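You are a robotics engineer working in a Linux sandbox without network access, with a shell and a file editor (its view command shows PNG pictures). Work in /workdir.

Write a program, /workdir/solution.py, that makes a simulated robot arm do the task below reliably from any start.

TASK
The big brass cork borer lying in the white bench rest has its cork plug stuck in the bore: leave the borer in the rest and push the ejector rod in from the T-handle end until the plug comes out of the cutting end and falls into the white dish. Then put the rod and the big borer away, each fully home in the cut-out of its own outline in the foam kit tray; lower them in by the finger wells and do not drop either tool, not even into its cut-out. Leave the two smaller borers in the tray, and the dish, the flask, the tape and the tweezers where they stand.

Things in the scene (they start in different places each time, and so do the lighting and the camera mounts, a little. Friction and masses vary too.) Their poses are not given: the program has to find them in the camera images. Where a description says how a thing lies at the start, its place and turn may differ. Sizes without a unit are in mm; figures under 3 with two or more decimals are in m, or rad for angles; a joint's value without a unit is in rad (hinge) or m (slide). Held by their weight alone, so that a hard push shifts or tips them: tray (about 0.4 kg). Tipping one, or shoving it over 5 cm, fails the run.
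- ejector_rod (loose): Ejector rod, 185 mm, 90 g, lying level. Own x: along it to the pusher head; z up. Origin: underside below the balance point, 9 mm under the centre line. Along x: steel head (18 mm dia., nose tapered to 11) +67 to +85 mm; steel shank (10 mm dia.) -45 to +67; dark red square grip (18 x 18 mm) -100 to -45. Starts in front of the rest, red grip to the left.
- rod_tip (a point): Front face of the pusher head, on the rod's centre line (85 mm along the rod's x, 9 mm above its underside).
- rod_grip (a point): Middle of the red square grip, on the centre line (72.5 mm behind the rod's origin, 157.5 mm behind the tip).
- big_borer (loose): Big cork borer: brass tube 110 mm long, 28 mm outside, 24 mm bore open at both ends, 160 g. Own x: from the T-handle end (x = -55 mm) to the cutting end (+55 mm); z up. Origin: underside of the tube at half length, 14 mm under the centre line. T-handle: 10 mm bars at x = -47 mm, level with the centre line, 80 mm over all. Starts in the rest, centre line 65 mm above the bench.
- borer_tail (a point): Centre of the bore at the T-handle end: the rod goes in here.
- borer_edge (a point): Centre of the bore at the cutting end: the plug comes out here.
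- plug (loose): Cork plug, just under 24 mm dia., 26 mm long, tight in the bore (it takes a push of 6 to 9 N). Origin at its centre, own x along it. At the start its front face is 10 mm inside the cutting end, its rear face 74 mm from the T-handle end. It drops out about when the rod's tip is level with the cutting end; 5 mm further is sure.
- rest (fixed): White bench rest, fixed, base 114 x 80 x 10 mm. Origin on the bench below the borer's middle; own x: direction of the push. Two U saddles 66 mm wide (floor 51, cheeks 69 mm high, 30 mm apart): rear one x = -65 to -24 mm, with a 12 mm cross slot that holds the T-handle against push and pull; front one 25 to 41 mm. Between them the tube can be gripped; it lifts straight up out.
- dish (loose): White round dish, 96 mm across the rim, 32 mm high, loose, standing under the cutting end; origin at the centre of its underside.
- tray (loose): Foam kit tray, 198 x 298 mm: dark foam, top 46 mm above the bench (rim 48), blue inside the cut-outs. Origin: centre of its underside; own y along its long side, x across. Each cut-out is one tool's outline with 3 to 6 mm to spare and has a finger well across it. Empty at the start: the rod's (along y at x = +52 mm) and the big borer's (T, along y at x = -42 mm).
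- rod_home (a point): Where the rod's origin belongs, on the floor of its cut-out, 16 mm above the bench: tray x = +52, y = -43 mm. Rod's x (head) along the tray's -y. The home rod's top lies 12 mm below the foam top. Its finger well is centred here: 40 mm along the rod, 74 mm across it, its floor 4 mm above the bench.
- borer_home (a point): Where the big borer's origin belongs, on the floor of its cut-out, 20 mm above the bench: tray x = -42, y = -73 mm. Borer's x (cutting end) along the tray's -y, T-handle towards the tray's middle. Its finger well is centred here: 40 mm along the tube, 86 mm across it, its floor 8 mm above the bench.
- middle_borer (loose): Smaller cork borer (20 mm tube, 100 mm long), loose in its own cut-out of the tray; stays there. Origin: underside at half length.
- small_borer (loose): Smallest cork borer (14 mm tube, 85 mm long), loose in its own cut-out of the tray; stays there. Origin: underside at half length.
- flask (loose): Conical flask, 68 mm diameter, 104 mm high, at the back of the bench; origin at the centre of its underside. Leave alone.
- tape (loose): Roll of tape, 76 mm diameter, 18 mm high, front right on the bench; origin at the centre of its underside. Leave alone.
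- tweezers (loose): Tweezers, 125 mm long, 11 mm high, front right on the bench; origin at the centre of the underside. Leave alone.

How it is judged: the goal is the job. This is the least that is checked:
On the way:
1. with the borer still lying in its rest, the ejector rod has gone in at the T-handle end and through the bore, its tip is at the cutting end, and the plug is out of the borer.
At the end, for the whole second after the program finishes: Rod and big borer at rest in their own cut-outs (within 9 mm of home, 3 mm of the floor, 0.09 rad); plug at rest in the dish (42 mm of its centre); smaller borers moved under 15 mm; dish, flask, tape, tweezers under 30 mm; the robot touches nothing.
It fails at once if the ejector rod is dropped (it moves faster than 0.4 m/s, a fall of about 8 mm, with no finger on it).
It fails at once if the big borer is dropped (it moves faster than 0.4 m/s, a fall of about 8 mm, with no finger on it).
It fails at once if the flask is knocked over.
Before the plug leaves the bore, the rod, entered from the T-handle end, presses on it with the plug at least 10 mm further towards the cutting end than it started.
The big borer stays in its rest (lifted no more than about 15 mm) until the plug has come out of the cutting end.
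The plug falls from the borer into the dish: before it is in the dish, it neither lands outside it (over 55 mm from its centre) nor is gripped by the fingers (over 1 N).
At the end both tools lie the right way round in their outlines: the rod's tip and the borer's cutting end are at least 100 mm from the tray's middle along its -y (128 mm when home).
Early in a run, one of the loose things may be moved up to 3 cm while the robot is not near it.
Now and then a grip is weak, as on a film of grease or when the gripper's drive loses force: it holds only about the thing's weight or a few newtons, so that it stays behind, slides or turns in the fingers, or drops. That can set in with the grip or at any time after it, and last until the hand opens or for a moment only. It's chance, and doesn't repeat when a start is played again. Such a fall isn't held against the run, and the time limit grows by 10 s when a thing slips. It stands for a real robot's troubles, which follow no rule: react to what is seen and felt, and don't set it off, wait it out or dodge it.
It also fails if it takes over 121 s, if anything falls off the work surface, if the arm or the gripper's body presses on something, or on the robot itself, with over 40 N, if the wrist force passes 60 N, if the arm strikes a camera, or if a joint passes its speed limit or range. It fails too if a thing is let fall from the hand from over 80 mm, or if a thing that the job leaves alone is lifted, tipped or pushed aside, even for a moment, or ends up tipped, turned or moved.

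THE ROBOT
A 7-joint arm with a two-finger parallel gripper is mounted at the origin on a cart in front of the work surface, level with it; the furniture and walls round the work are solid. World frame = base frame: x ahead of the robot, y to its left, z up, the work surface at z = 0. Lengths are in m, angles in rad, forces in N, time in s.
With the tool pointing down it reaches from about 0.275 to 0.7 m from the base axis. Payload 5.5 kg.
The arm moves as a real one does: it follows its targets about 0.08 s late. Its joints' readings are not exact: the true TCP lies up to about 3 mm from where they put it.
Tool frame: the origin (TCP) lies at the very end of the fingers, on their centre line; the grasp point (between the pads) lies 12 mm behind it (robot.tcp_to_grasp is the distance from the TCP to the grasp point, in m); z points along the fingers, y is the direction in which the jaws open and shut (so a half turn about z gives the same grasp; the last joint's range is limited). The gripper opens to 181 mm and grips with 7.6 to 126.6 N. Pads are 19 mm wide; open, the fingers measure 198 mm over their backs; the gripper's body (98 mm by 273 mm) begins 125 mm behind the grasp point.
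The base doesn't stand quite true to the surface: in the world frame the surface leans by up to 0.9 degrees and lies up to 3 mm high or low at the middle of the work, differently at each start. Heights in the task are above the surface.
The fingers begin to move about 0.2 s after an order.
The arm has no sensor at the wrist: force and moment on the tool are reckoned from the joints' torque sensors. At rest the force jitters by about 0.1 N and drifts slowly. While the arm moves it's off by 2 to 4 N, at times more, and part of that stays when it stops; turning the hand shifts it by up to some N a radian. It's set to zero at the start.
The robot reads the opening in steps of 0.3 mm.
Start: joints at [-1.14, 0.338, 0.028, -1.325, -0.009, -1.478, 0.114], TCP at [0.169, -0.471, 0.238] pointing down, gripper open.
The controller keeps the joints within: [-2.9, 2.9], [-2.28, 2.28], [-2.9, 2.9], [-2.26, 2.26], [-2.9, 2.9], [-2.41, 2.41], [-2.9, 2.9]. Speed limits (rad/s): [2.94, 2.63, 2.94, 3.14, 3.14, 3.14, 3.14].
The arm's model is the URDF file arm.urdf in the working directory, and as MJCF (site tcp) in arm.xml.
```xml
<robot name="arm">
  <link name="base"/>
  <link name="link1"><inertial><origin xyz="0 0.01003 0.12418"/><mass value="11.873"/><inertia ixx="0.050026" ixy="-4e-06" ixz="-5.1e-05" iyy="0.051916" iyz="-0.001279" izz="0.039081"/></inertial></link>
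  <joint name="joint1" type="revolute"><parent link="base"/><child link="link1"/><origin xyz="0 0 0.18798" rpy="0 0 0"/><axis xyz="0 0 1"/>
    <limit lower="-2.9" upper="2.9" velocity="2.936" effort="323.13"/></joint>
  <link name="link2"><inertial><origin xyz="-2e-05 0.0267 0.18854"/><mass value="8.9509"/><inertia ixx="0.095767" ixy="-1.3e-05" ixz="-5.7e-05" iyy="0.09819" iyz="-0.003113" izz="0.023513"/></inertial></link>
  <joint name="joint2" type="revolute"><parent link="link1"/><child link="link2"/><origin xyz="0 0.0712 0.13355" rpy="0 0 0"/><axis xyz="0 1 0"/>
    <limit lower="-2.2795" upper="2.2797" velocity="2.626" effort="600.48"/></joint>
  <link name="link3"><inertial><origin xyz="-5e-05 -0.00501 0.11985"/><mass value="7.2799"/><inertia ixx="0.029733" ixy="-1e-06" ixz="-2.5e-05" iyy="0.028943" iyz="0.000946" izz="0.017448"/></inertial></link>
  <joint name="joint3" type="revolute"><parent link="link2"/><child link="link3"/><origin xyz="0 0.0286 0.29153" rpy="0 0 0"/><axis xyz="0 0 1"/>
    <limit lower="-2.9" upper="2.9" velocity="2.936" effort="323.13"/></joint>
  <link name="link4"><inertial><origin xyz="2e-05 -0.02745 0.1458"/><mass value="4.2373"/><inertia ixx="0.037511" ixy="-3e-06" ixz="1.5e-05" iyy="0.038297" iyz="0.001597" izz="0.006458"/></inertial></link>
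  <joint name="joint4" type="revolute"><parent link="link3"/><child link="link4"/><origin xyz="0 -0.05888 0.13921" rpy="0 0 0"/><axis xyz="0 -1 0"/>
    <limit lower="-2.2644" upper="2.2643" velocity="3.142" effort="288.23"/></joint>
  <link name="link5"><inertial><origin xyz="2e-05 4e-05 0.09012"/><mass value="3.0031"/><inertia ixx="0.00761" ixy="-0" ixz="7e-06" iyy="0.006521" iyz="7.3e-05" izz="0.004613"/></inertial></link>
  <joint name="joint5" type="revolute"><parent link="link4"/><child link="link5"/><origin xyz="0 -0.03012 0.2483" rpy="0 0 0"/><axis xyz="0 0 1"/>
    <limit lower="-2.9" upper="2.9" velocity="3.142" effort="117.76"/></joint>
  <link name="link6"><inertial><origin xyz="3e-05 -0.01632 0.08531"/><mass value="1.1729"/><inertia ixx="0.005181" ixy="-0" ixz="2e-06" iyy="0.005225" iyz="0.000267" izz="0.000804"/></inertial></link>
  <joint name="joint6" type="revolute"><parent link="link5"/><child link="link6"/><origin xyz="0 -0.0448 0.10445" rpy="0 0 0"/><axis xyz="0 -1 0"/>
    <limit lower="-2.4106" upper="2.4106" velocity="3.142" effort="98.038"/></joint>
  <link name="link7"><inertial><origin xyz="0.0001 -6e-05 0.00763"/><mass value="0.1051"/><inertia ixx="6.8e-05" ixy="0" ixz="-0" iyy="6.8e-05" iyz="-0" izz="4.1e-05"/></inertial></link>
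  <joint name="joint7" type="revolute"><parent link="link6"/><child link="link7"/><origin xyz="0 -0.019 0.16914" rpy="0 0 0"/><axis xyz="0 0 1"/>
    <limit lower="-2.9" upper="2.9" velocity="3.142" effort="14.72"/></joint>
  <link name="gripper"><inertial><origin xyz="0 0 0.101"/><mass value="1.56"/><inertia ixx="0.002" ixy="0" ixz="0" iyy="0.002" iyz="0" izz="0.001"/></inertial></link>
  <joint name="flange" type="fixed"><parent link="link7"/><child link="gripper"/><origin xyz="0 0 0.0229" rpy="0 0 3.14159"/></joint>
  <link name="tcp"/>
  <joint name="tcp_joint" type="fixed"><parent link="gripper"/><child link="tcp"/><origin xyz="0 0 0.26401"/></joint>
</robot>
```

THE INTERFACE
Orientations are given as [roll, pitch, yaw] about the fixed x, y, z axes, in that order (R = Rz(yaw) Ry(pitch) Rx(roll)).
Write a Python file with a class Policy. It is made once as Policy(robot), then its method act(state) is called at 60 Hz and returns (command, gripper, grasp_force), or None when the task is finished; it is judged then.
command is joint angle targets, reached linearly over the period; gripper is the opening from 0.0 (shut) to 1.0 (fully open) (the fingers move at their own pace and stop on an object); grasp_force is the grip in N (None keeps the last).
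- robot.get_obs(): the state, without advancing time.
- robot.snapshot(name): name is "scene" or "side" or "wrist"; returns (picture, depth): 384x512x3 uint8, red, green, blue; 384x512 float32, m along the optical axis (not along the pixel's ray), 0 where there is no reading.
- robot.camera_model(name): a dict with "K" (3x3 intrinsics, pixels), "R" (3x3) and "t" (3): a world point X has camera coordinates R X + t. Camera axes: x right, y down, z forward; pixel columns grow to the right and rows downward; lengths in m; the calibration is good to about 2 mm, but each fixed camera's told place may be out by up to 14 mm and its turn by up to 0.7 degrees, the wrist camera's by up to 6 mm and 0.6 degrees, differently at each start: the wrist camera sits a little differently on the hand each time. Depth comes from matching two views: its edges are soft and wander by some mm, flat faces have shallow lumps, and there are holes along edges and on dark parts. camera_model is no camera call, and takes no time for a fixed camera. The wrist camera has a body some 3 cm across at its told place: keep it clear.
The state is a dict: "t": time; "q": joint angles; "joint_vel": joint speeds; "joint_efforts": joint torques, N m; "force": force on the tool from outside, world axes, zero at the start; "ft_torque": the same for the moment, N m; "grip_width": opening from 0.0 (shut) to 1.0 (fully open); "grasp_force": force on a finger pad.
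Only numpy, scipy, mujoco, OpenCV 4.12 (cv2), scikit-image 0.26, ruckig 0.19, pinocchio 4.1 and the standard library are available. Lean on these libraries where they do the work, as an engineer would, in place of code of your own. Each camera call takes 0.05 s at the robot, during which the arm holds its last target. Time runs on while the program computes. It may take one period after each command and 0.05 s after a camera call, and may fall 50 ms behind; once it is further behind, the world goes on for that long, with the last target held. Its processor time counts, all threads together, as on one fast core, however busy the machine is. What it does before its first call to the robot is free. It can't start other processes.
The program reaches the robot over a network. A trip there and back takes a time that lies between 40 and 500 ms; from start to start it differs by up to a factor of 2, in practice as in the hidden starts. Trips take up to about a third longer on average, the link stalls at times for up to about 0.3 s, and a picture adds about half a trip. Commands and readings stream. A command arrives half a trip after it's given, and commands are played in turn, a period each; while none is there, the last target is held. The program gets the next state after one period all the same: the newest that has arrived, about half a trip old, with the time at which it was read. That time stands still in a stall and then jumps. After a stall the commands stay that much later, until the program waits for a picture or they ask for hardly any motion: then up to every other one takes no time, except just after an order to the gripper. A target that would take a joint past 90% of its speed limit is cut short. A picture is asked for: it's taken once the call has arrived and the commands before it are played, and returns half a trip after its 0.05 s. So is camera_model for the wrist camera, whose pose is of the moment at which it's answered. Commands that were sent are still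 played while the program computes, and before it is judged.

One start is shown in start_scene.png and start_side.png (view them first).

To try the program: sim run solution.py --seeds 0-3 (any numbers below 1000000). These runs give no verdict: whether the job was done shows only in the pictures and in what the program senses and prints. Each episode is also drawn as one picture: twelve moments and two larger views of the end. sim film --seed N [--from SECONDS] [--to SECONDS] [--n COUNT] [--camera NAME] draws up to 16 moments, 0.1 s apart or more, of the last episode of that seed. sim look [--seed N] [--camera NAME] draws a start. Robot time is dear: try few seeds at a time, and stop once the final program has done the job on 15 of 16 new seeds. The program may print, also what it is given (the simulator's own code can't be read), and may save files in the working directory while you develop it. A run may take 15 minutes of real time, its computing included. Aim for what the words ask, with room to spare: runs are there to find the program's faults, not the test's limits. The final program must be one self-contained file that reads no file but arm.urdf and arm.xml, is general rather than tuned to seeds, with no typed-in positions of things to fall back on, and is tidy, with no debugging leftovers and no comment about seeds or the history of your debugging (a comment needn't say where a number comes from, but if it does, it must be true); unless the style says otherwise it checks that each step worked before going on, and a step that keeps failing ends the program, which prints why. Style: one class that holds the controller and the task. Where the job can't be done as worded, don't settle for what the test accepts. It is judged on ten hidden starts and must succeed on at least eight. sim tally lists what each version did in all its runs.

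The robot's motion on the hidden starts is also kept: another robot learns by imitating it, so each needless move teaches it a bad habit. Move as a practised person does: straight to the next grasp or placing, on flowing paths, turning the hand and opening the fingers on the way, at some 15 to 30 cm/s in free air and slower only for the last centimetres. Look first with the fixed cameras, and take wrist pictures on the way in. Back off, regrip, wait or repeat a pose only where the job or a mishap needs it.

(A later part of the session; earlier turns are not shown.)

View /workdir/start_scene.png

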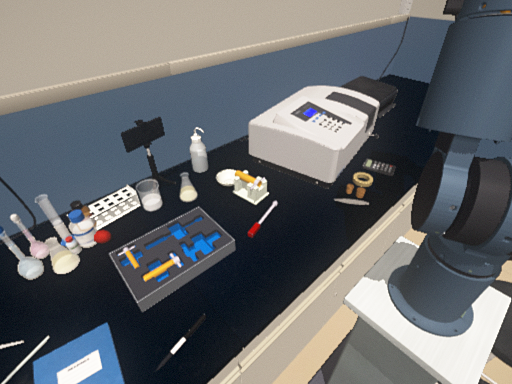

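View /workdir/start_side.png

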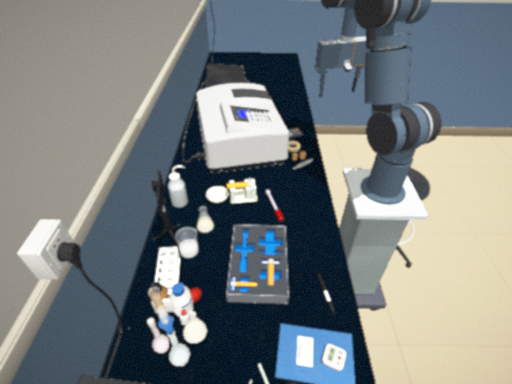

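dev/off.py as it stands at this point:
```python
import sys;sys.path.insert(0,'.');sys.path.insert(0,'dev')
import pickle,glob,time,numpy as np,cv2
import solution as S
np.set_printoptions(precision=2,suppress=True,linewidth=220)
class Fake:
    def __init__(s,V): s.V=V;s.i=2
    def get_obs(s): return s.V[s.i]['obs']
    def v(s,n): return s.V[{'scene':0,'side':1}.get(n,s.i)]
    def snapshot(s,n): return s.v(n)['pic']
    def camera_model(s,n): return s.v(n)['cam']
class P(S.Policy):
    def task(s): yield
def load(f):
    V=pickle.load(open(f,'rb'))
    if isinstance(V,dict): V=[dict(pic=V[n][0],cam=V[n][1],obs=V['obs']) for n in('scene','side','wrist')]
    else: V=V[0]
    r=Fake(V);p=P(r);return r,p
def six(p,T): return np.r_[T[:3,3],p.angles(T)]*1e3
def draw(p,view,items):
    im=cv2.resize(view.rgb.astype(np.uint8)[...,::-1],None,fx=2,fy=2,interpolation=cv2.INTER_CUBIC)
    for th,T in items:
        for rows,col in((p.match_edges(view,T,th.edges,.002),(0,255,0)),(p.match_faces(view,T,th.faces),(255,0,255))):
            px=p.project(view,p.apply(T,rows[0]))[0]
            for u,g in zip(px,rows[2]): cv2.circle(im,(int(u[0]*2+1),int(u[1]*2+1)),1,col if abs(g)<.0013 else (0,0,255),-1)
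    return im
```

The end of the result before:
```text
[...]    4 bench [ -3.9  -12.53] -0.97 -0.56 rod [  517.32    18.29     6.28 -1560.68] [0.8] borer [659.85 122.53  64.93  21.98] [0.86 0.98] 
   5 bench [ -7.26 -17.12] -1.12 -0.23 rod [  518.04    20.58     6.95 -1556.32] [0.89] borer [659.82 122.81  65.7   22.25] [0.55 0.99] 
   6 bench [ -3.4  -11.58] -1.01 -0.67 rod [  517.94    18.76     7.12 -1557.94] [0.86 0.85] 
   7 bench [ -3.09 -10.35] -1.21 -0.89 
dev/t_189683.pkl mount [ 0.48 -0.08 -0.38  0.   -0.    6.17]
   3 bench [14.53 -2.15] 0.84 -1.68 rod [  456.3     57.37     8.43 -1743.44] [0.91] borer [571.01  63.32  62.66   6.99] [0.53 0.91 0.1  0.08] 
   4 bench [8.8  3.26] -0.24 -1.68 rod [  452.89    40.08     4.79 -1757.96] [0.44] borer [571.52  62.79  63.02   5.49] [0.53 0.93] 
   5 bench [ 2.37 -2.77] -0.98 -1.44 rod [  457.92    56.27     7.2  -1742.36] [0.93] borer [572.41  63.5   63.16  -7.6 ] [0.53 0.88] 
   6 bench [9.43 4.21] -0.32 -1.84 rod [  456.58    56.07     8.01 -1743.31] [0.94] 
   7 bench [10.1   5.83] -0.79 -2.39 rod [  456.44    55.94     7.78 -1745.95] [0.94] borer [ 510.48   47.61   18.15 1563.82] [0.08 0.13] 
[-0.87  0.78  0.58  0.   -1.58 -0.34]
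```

```bash
cd /workdir; cat > dev/final_look.py <<'E'
class Checked(Logged):
    def task(s):
        yield from super().task()
        s.say('DONE')
        T=s.tray.pose@s.frame((0,-.0,.13),(0,0,-np.pi/2))
        yield from s.move([(T,.25)]);v=yield from s.look(.5);Base.locate_tray(s,v)
        for tool in(s.rod,s.borer):
            Base.locate(s,v,tool);s.is_home(tool)
class Policy(Checked): pass
E
python dev/mk.py dev/final_look.py; sim run dev/run.py --seeds 4-7
```

```text
seed 4: ran (36.22 s, 1.22 s of it while the program computed)
  peaks (forces smoothed over 0.04 s; joint_speed as a share of its limit): {'wrist_N': 30.01, 'joint_speed': 0.54}
  printed:
    dev/r_22020637.pkl
    5.0 locate rod [  556.7    -9.4    10.1    -0.      1.9 -1503.8] [0.27, 0.91]
    5.0 locate borer [671.1   4.8  64.7  -6.4  15.   -4.1] [0.53, 0.53, 1.0]
    6.8 pick rod True w 17.8 F 28.4 roll 0.00
    9.8 grip True [71.   0.   7.5  0.   0.2  0. ] [70.9  0.2  7.6 -0.   2.7 -0.3] 0.85
    13.3 push True 114.0 lean -0.24
    16.4 locate rod [476.2  35.5  11.5   1.7   9.9  -1.5] [0.89]
    18.0 pick rod True w 9.3 F 20.2 roll 0.00
    20.5 tray [569.3 322.6  -0.1  -2.8  11.7  49.6] [0.91]
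    20.5 grip True [-0.   0.   6.7  1.8 -1.5  0. ] [ 2.8  0.   6.5  1.8 -2.4  0.4] 0.74
    22.9 locate rod [  623.6   284.2    24.7   -11.7    -0.2 -1519.8] [0.83]
    22.9 tray [569.6 322.5   0.2  -1.8  10.8  49.3] [0.87]
    22.9 home rod True [-2.1 -0.2 -0.  -0.8  1.5  1.6]
    25.4 locate borer [671.9   4.2  64.   -2.4  14.5 -11.3] [0.99, 0.53, 0.99]
    27.2 pick borer True w 28.1 F 20.2 roll -0.24
    29.8 tray [567.7 324.   -0.4   1.6  12.6  44.6] [0.81]
    29.8 grip True [  4.   -0.    9.9 237.1   0.2   0. ] [  3.5   0.1  10.5 237.1  -2.6  -0.2] 0.86
    32.1 locate borer [  529.4   249.2    34.8   -12.6     2.4 -1522.5] [0.86]
    32.1 tray [569.2 323.5   0.7   2.5  13.4  46. ] [0.75]
    32.1 home borer True [-0.7 -1.6 -0.3  0.7 -0.1  2.3]
    32.9 DONE
    34.5 home rod True [-2.   0.8 -0.3  0.8  3.7 14.9]
    34.5 home borer True [-0.2 -1.2  0.   0.2  2.1  4.4]
    34.5 END
seed 5: stopped at 6.42 s: the force at the wrist passed 60 N (6.42 s, 0.34 s of it while the program computed)
  peaks (forces smoothed over 0.04 s; joint_speed as a share of its limit): {'wrist_N': 60.05, 'joint_speed': 0.32}
  printed:
    dev/r_22020634.pkl
    5.0 locate rod [  458.3    55.8     5.2    -0.1     9.5 -2034.9] [0.32, 0.89]
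    5.0 locate borer [625.  112.5  60.9  43.   21.7 -43.7] [0.38, 0.53, 0.88]
seed 6: ran (37.13 s, 1.21 s of it while the program computed)
  peaks (forces smoothed over 0.04 s; joint_speed as a share of its limit): {'wrist_N': 31.57, 'joint_speed': 0.54}
  printed:
    dev/r_22020629.pkl
    4.8 locate rod [  470.7   -10.8    10.3     0.      6.4 -1738.2] [0.34, 0.86]
    4.8 locate borer [612.3 145.4  66.1  40.   15.  311.5] [0.21, 0.53, 0.96]
    6.9 pick rod True w 17.8 F 27.9 roll 0.00
    9.6 grip True [70.3  0.   6.   0.   0.2  0. ] [69.3  0.3  5.8 -0.   2.6 -1. ] 0.72
    13.2 push True 117.0 lean 0.00
    16.2 locate rod [425.7  89.9  11.6  12.2  12.4 311.2] [0.87]
    18.0 pick rod True w 9.3 F 20.0 roll -0.00
    20.8 tray [500.3 426.8   1.4   3.4  15.4 -23.7] [0.84]
    20.8 grip True [ 0.6  0.   6.7 12.2 -1.8  0. ] [ 1.  -0.1  6.7 12.2 -2.9 -0. ] 0.75
    23.1 locate rod [  551.3   382.     26.2   -15.4     6.5 -1594.9] [0.78]
    23.1 tray [500.5 426.3   1.9   2.8  11.9 -21.6] [0.86]
    23.1 home rod True [ 0.2 -0.6  0.1 -3.5  3.7 -2.4]
    25.9 locate borer [611.  143.6  63.4  35.9  25.4 310.9] [0.99, 0.53, 0.99]
    27.8 pick borer True w 27.9 F 21.1 roll -0.00
    30.7 tray [497.9 426.2  -0.4   1.   17.1 -28.2] [0.78]
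    30.7 grip True [ 3.8  0.   9.7 36.5  0.5  0. ] [  4.9  -0.1  11.2  36.5 -14.9  -0.5] 0.83
    33.0 locate borer [  454.5   354.1    36.3   -17.1     7.7 -1598.4] [0.87]
    33.0 tray [499.4 426.7   2.1   3.9  14.8 -27.3] [0.71, 0.71]
    33.0 home borer True [ 0.7 -1.4 -0.1 -2.3  3.8 -0.2]
    33.8 DONE
    35.4 home rod True [ 0.3  0.6 -0.2 -1.7 -0.3  8.8]
    35.4 home borer True [ 0.5 -1.7 -0.2  0.7  0.1 -1.1]
    35.4 END
seed 7: ran (38.73 s, 1.44 s of it while the program computed)
  peaks (forces smoothed over 0.04 s; joint_speed as a share of its limit): {'wrist_N': 4.46, 'joint_speed': 0.54}
  printed:
    dev/r_22020620.pkl
    4.7 locate rod [  517.3    14.9     7.3    -0.2    15.  -1552.2] [0.85, 0.86]
    4.7 locate borer [659.4 121.3  64.6  26.5  14.8  15.7] [0.13, 0.54, 0.87]
    6.7 pick rod True w 17.8 F 28.4 roll 0.00
    8.9 grip True [70.8 -0.   6.4  0.  -0.   0. ] [66.9  0.2  6.1 -0.   0.7 -0.3] 0.94
    12.6 push True 117.2 lean 0.00
    15.6 locate rod [463.9 119.2   8.4  12.4  -3.2  14.4] [0.97]
    17.1 pick rod True w 9.3 F 20.2 roll 0.00
    19.6 tray [591.  372.    2.7  12.9  -2.9 205.1] [0.88]
    19.6 grip True [ 1.1  0.   7.  13.4 -2.6 -0. ] [ 1.5  0.   7.  13.4 -4.2  0.1] 0.77
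    21.8 locate rod [  650.7   340.2    27.3     3.     11.2 -1363.6] [0.8]
    21.8 tray [592.2 370.5   2.6  10.5  -3.4 204.5] [0.85]
    21.8 home rod True [-1.8 -0.8 -0.  -0.5  0.6  2.7]
    24.2 locate borer [661.  120.4  64.   23.3   0.7  22.5] [0.99, 0.53, 0.99]
    26.0 pick borer True w 27.9 F 21.2 roll 0.00
    27.3 MOVE ABORTED lost [646.3 140.8 100.6]
    28.4 locate borer [661.6 120.9  64.9  10.1  -7.   21.8] [0.93, 0.51, 0.93]
    30.1 pick borer True w 27.9 F 21.1 roll 0.00
    32.5 tray [589.6 371.2   2.   14.3  -0.5 196.2] [0.72, 0.72]
    32.5 grip True [ 3.5 -0.   9.9  9.6  1.1 -0. ] [ 3.2  0.1 10.   9.6  2.4  0.6] 0.88
    34.7 locate borer [  562.4   291.7    35.5     0.5    12.  -1372.5] [0.88]
    34.7 tray [590.7 371.3   2.6  12.7  -1.4 198.1] [0.72, 0.72]
    34.7 home borer True [-1.  -1.4 -0.1 -0.9 -0.8  0.2]
    35.5 DONE
    37.0 home rod True [-1.7  0.3 -0.2  1.2  1.1 13.3]
    37.0 home borer True [-0.8 -1.8 -0.  -1.1  1.8 -0.3]
    37.0 END
seed 4 drawn, picture: /workdir/pics/film_15_4.png
seed 5 drawn, picture: /workdir/pics/film_15_5.png
seed 6 drawn, picture: /workdir/pics/film_15_6.png
seed 7 drawn, picture: /workdir/pics/film_15_7.png
4 run
```

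```bash
cd /workdir; python dev/show.py dev/r_22020637.pkl; cp /tmp/b.png /tmp/b4.png; python dev/show.py dev/r_22020629.pkl; python -c "
import cv2,numpy as np
cv2.imwrite('/tmp/b.png',np.vstack([cv2.imread('/tmp/b4.png')[:900],cv2.imread('/tmp/b.png')[:900]]))"; sim film --seed 5 --from 5.2 --to 6.4 --n 8 --camera side
```

View /tmp/b.png

View /workdir/pics/film_15_5.png

```text
picture: /workdir/pics/part_0_5.png
```

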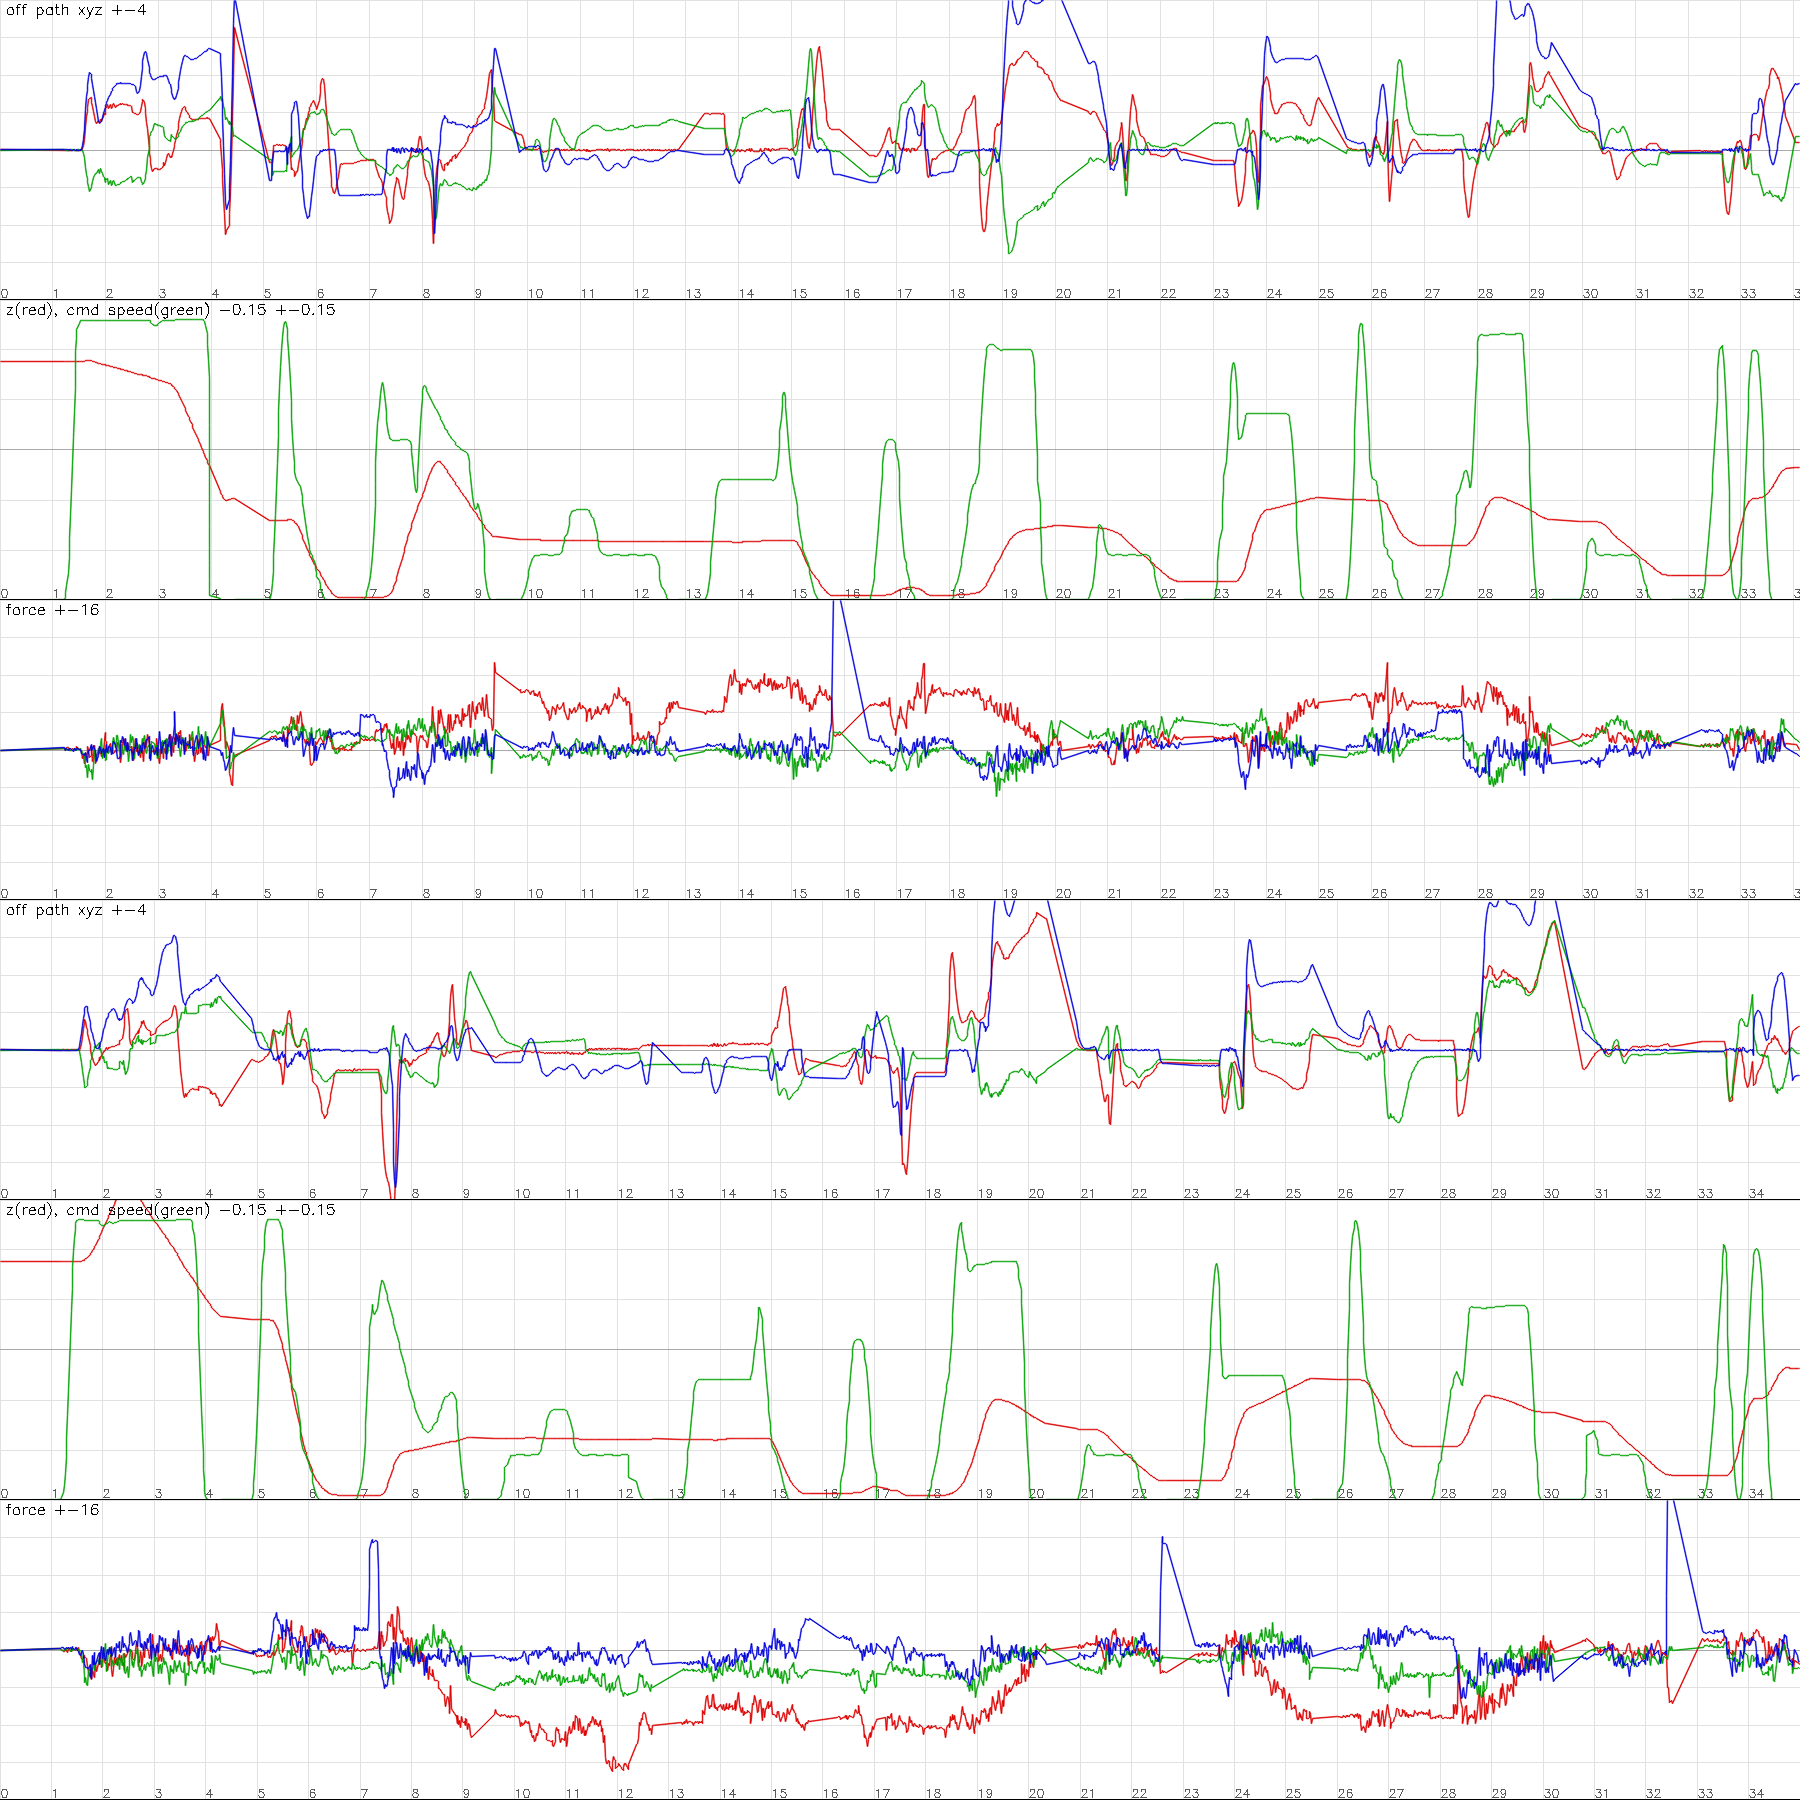

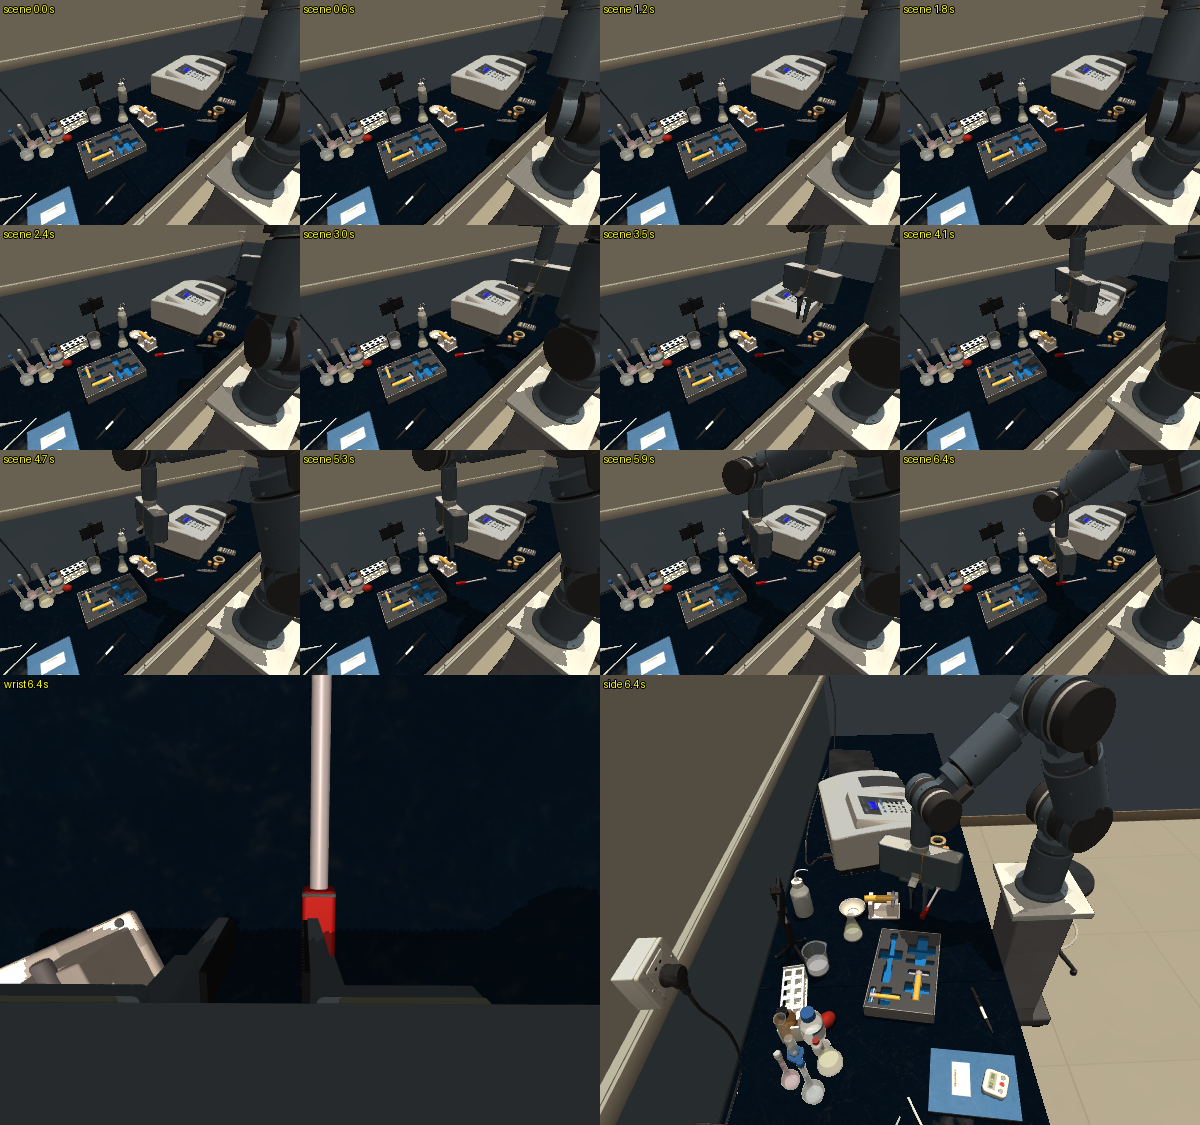

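```bash
cd /workdir; sim film --seed 5 --from 4.7 --to 6.2 --n 12 --camera wrist; cat > dev/hyst.py <<'E'
import sys;sys.path.insert(0,'dev')
from off import *
from scipy.optimize import least_squares
runs=[]
for f in sorted(glob.glob('dev/r_*.pkl')):
    D=pickle.load(open(f,'rb'));p=P(Fake([D['V'][0]]*3));L=D['log']
    if len(D['V'])<8: 
        if len(D['V'])==3: print('V1 hand',p.forward(D['V'][2]['obs']['q'])[:3,3])
        continue
    obs={'tray':[],'borer':[]}
    for i,v in enumerate(D['V']):
        ob=v['obs'];hist=np.array([l[0]['q'] for l in L if l[0]['t']<ob['t']]+[ob['q']])
        for n in obs:
            c=[(q,T) for j,nn,T,q,g in D['fits'] if j==i and nn==n and q>.7]
            if not c: continue
            T=max(c,key=lambda a:a[0])[1]
            if n=='borer' and not(T[2,3]>.055 and T[1,3]<.2): continue
            H=p.forward(ob['q']-(0 if '2198' in f else .05)*ob['joint_vel']);s=np.zeros(7)
            for d in np.diff(hist,axis=0): s=np.clip(s+d/.001,-1,1)
            obs[n].append((ob,s,np.linalg.inv(H)@T))
    runs.append(obs)
def res(x,show=False):
    out=[]
    for o in runs:
        for n in o:
            E=np.array([np.r_[p.apply(T,(0,-.06,.04) if n=='tray' else (0,0,0))*1e3,p.angles(T)*100*[n=='tray',n=='tray',n=='tray']] for T in[p.forward(ob['q']-x[7]*ob['joint_vel']-x[:7]*1e-3*s)@X for ob,s,X in o[n]]]);E-=E.mean(0);out.append(E.ravel())
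            if show: print(n,np.c_[E,[a[1] for a in o[n]]],sep='\n')
    return np.concatenate(out)
x0=np.r_[np.zeros(7),.05];print(np.std(res(x0,len(runs)<6)));r=least_squares(res,x0,x_scale=[1]*7+[.05]);print(r.x,np.std(r.fun),np.sqrt(np.diag(np.linalg.pinv(r.jac.T@r.jac)))*np.std(r.fun))
E
python dev/hyst.py
```

View /workdir/pics/part_1_5.png

```text
picture: /workdir/pics/part_1_5.png
V1 hand [0.53 0.15 0.18]
tray
[[ 0.33  0.16 -0.21 -0.02  0.1   0.42  1.    1.    0.22  1.    1.   -1.    1.  ]
 [ 0.16 -0.15 -0.29 -0.2  -0.13  0.6   0.99  0.99 -0.7  -1.    1.    0.13 -0.99]
 [-0.73 -0.19  0.02 -0.12  0.07 -0.43  1.    1.    0.25  1.    1.    1.    1.  ]
 [ 0.24  0.18  0.48  0.34 -0.04 -0.58 -1.    1.    0.26 -1.    0.99  1.   -1.  ]]
borer
[[-0.22 -0.12  0.23  0.    0.    0.    1.    1.   -1.    1.    1.   -1.    1.  ]
 [ 0.22  0.12 -0.23  0.    0.    0.   -1.   -1.   -0.74 -1.   -0.99  1.   -1.  ]]
tray
[[ 0.3   0.87  0.21  0.04 -0.09  0.43  1.    1.   -0.81  1.    1.   -1.    1.  ]
 [ 1.42 -0.57  0.23 -0.19 -0.14  0.37  0.99  0.99 -0.82 -0.98  0.98  0.99 -1.  ]
 [-1.51 -0.06 -0.66  0.19  0.15 -0.45  0.64 -0.99 -0.47 -1.    1.    1.    1.  ]
 [-0.37  0.07  0.09  0.03  0.06 -0.26  0.    0.98 -0.48 -0.97  0.99  1.    0.31]
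 [ 0.16 -0.3   0.14 -0.08  0.03 -0.09  0.97  0.94 -0.92  0.97 -1.   -1.    1.  ]]
borer
[[-1.27  0.4   0.13  0.    0.    0.    1.    1.   -1.    1.    0.98 -1.    1.  ]
 [ 0.36 -0.42 -0.51  0.    0.    0.   -1.   -1.   -0.84 -1.   -1.    1.   -1.  ]
 [ 0.91  0.02  0.37  0.   -0.    0.    0.99 -1.   -0.47 -1.   -0.98  1.   -1.  ]]
tray
[[ 0.87  0.15  0.02  0.02  0.08  0.15  1.    1.   -0.82  1.    1.   -1.    1.  ]
 [ 1.09 -0.31  0.51 -0.03 -0.26  0.36 -0.99  1.   -0.82 -1.    0.99  1.   -0.42]
 [-1.73 -0.34 -1.65 -0.22  0.25 -0.29  1.    1.   -0.86 -1.    1.    1.    1.  ]
 [-0.25  0.04  0.72  0.07  0.02 -0.21 -0.99  1.   -0.85 -1.    0.96  1.   -1.  ]
 [ 0.02  0.47  0.4   0.15 -0.09 -0.01  1.    0.86 -0.83  0.97 -1.   -1.    1.  ]]
borer
[[ 0.69  0.88  1.36  0.    0.    0.    1.    1.   -1.    1.    1.    1.    1.  ]
 [-0.69 -0.88 -1.36  0.    0.    0.   -1.   -1.   -0.86 -1.   -0.98  1.   -1.  ]]
tray
[[ 0.48 -0.39 -0.   -0.26 -0.05  0.23  1.    1.   -0.8   1.   -0.96 -1.    1.  ]
 [ 0.66 -0.56  0.18 -0.16 -0.14  0.21  0.99  1.    0.21 -0.98  0.99  1.   -0.99]
 [-1.4   0.84 -0.56  0.18  0.04 -0.27  1.   -1.    0.2  -1.    1.    1.    1.  ]
 [ 0.21  0.25  0.41  0.27  0.12 -0.12 -0.97  0.99 -0.83 -0.99  0.99  1.   -1.  ]
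 [ 0.04 -0.14 -0.03 -0.04  0.03 -0.05  1.   -0.97 -0.85 -1.   -1.    1.    1.  ]]
borer
[[-0.39  0.32  0.38 -0.    0.   -0.    1.    1.   -1.    1.    1.   -1.    1.  ]
 [ 0.39 -0.32 -0.38 -0.    0.   -0.   -1.   -0.99  0.17 -1.   -1.    1.   -1.  ]]
0.4534984523907342
[ 0.19 -0.54  0.14  0.2   0.6   0.22  1.91  0.07] 0.40786196173622535 [0.15 0.18 0.37 0.21 0.19 0.26 0.86 0.01]
```

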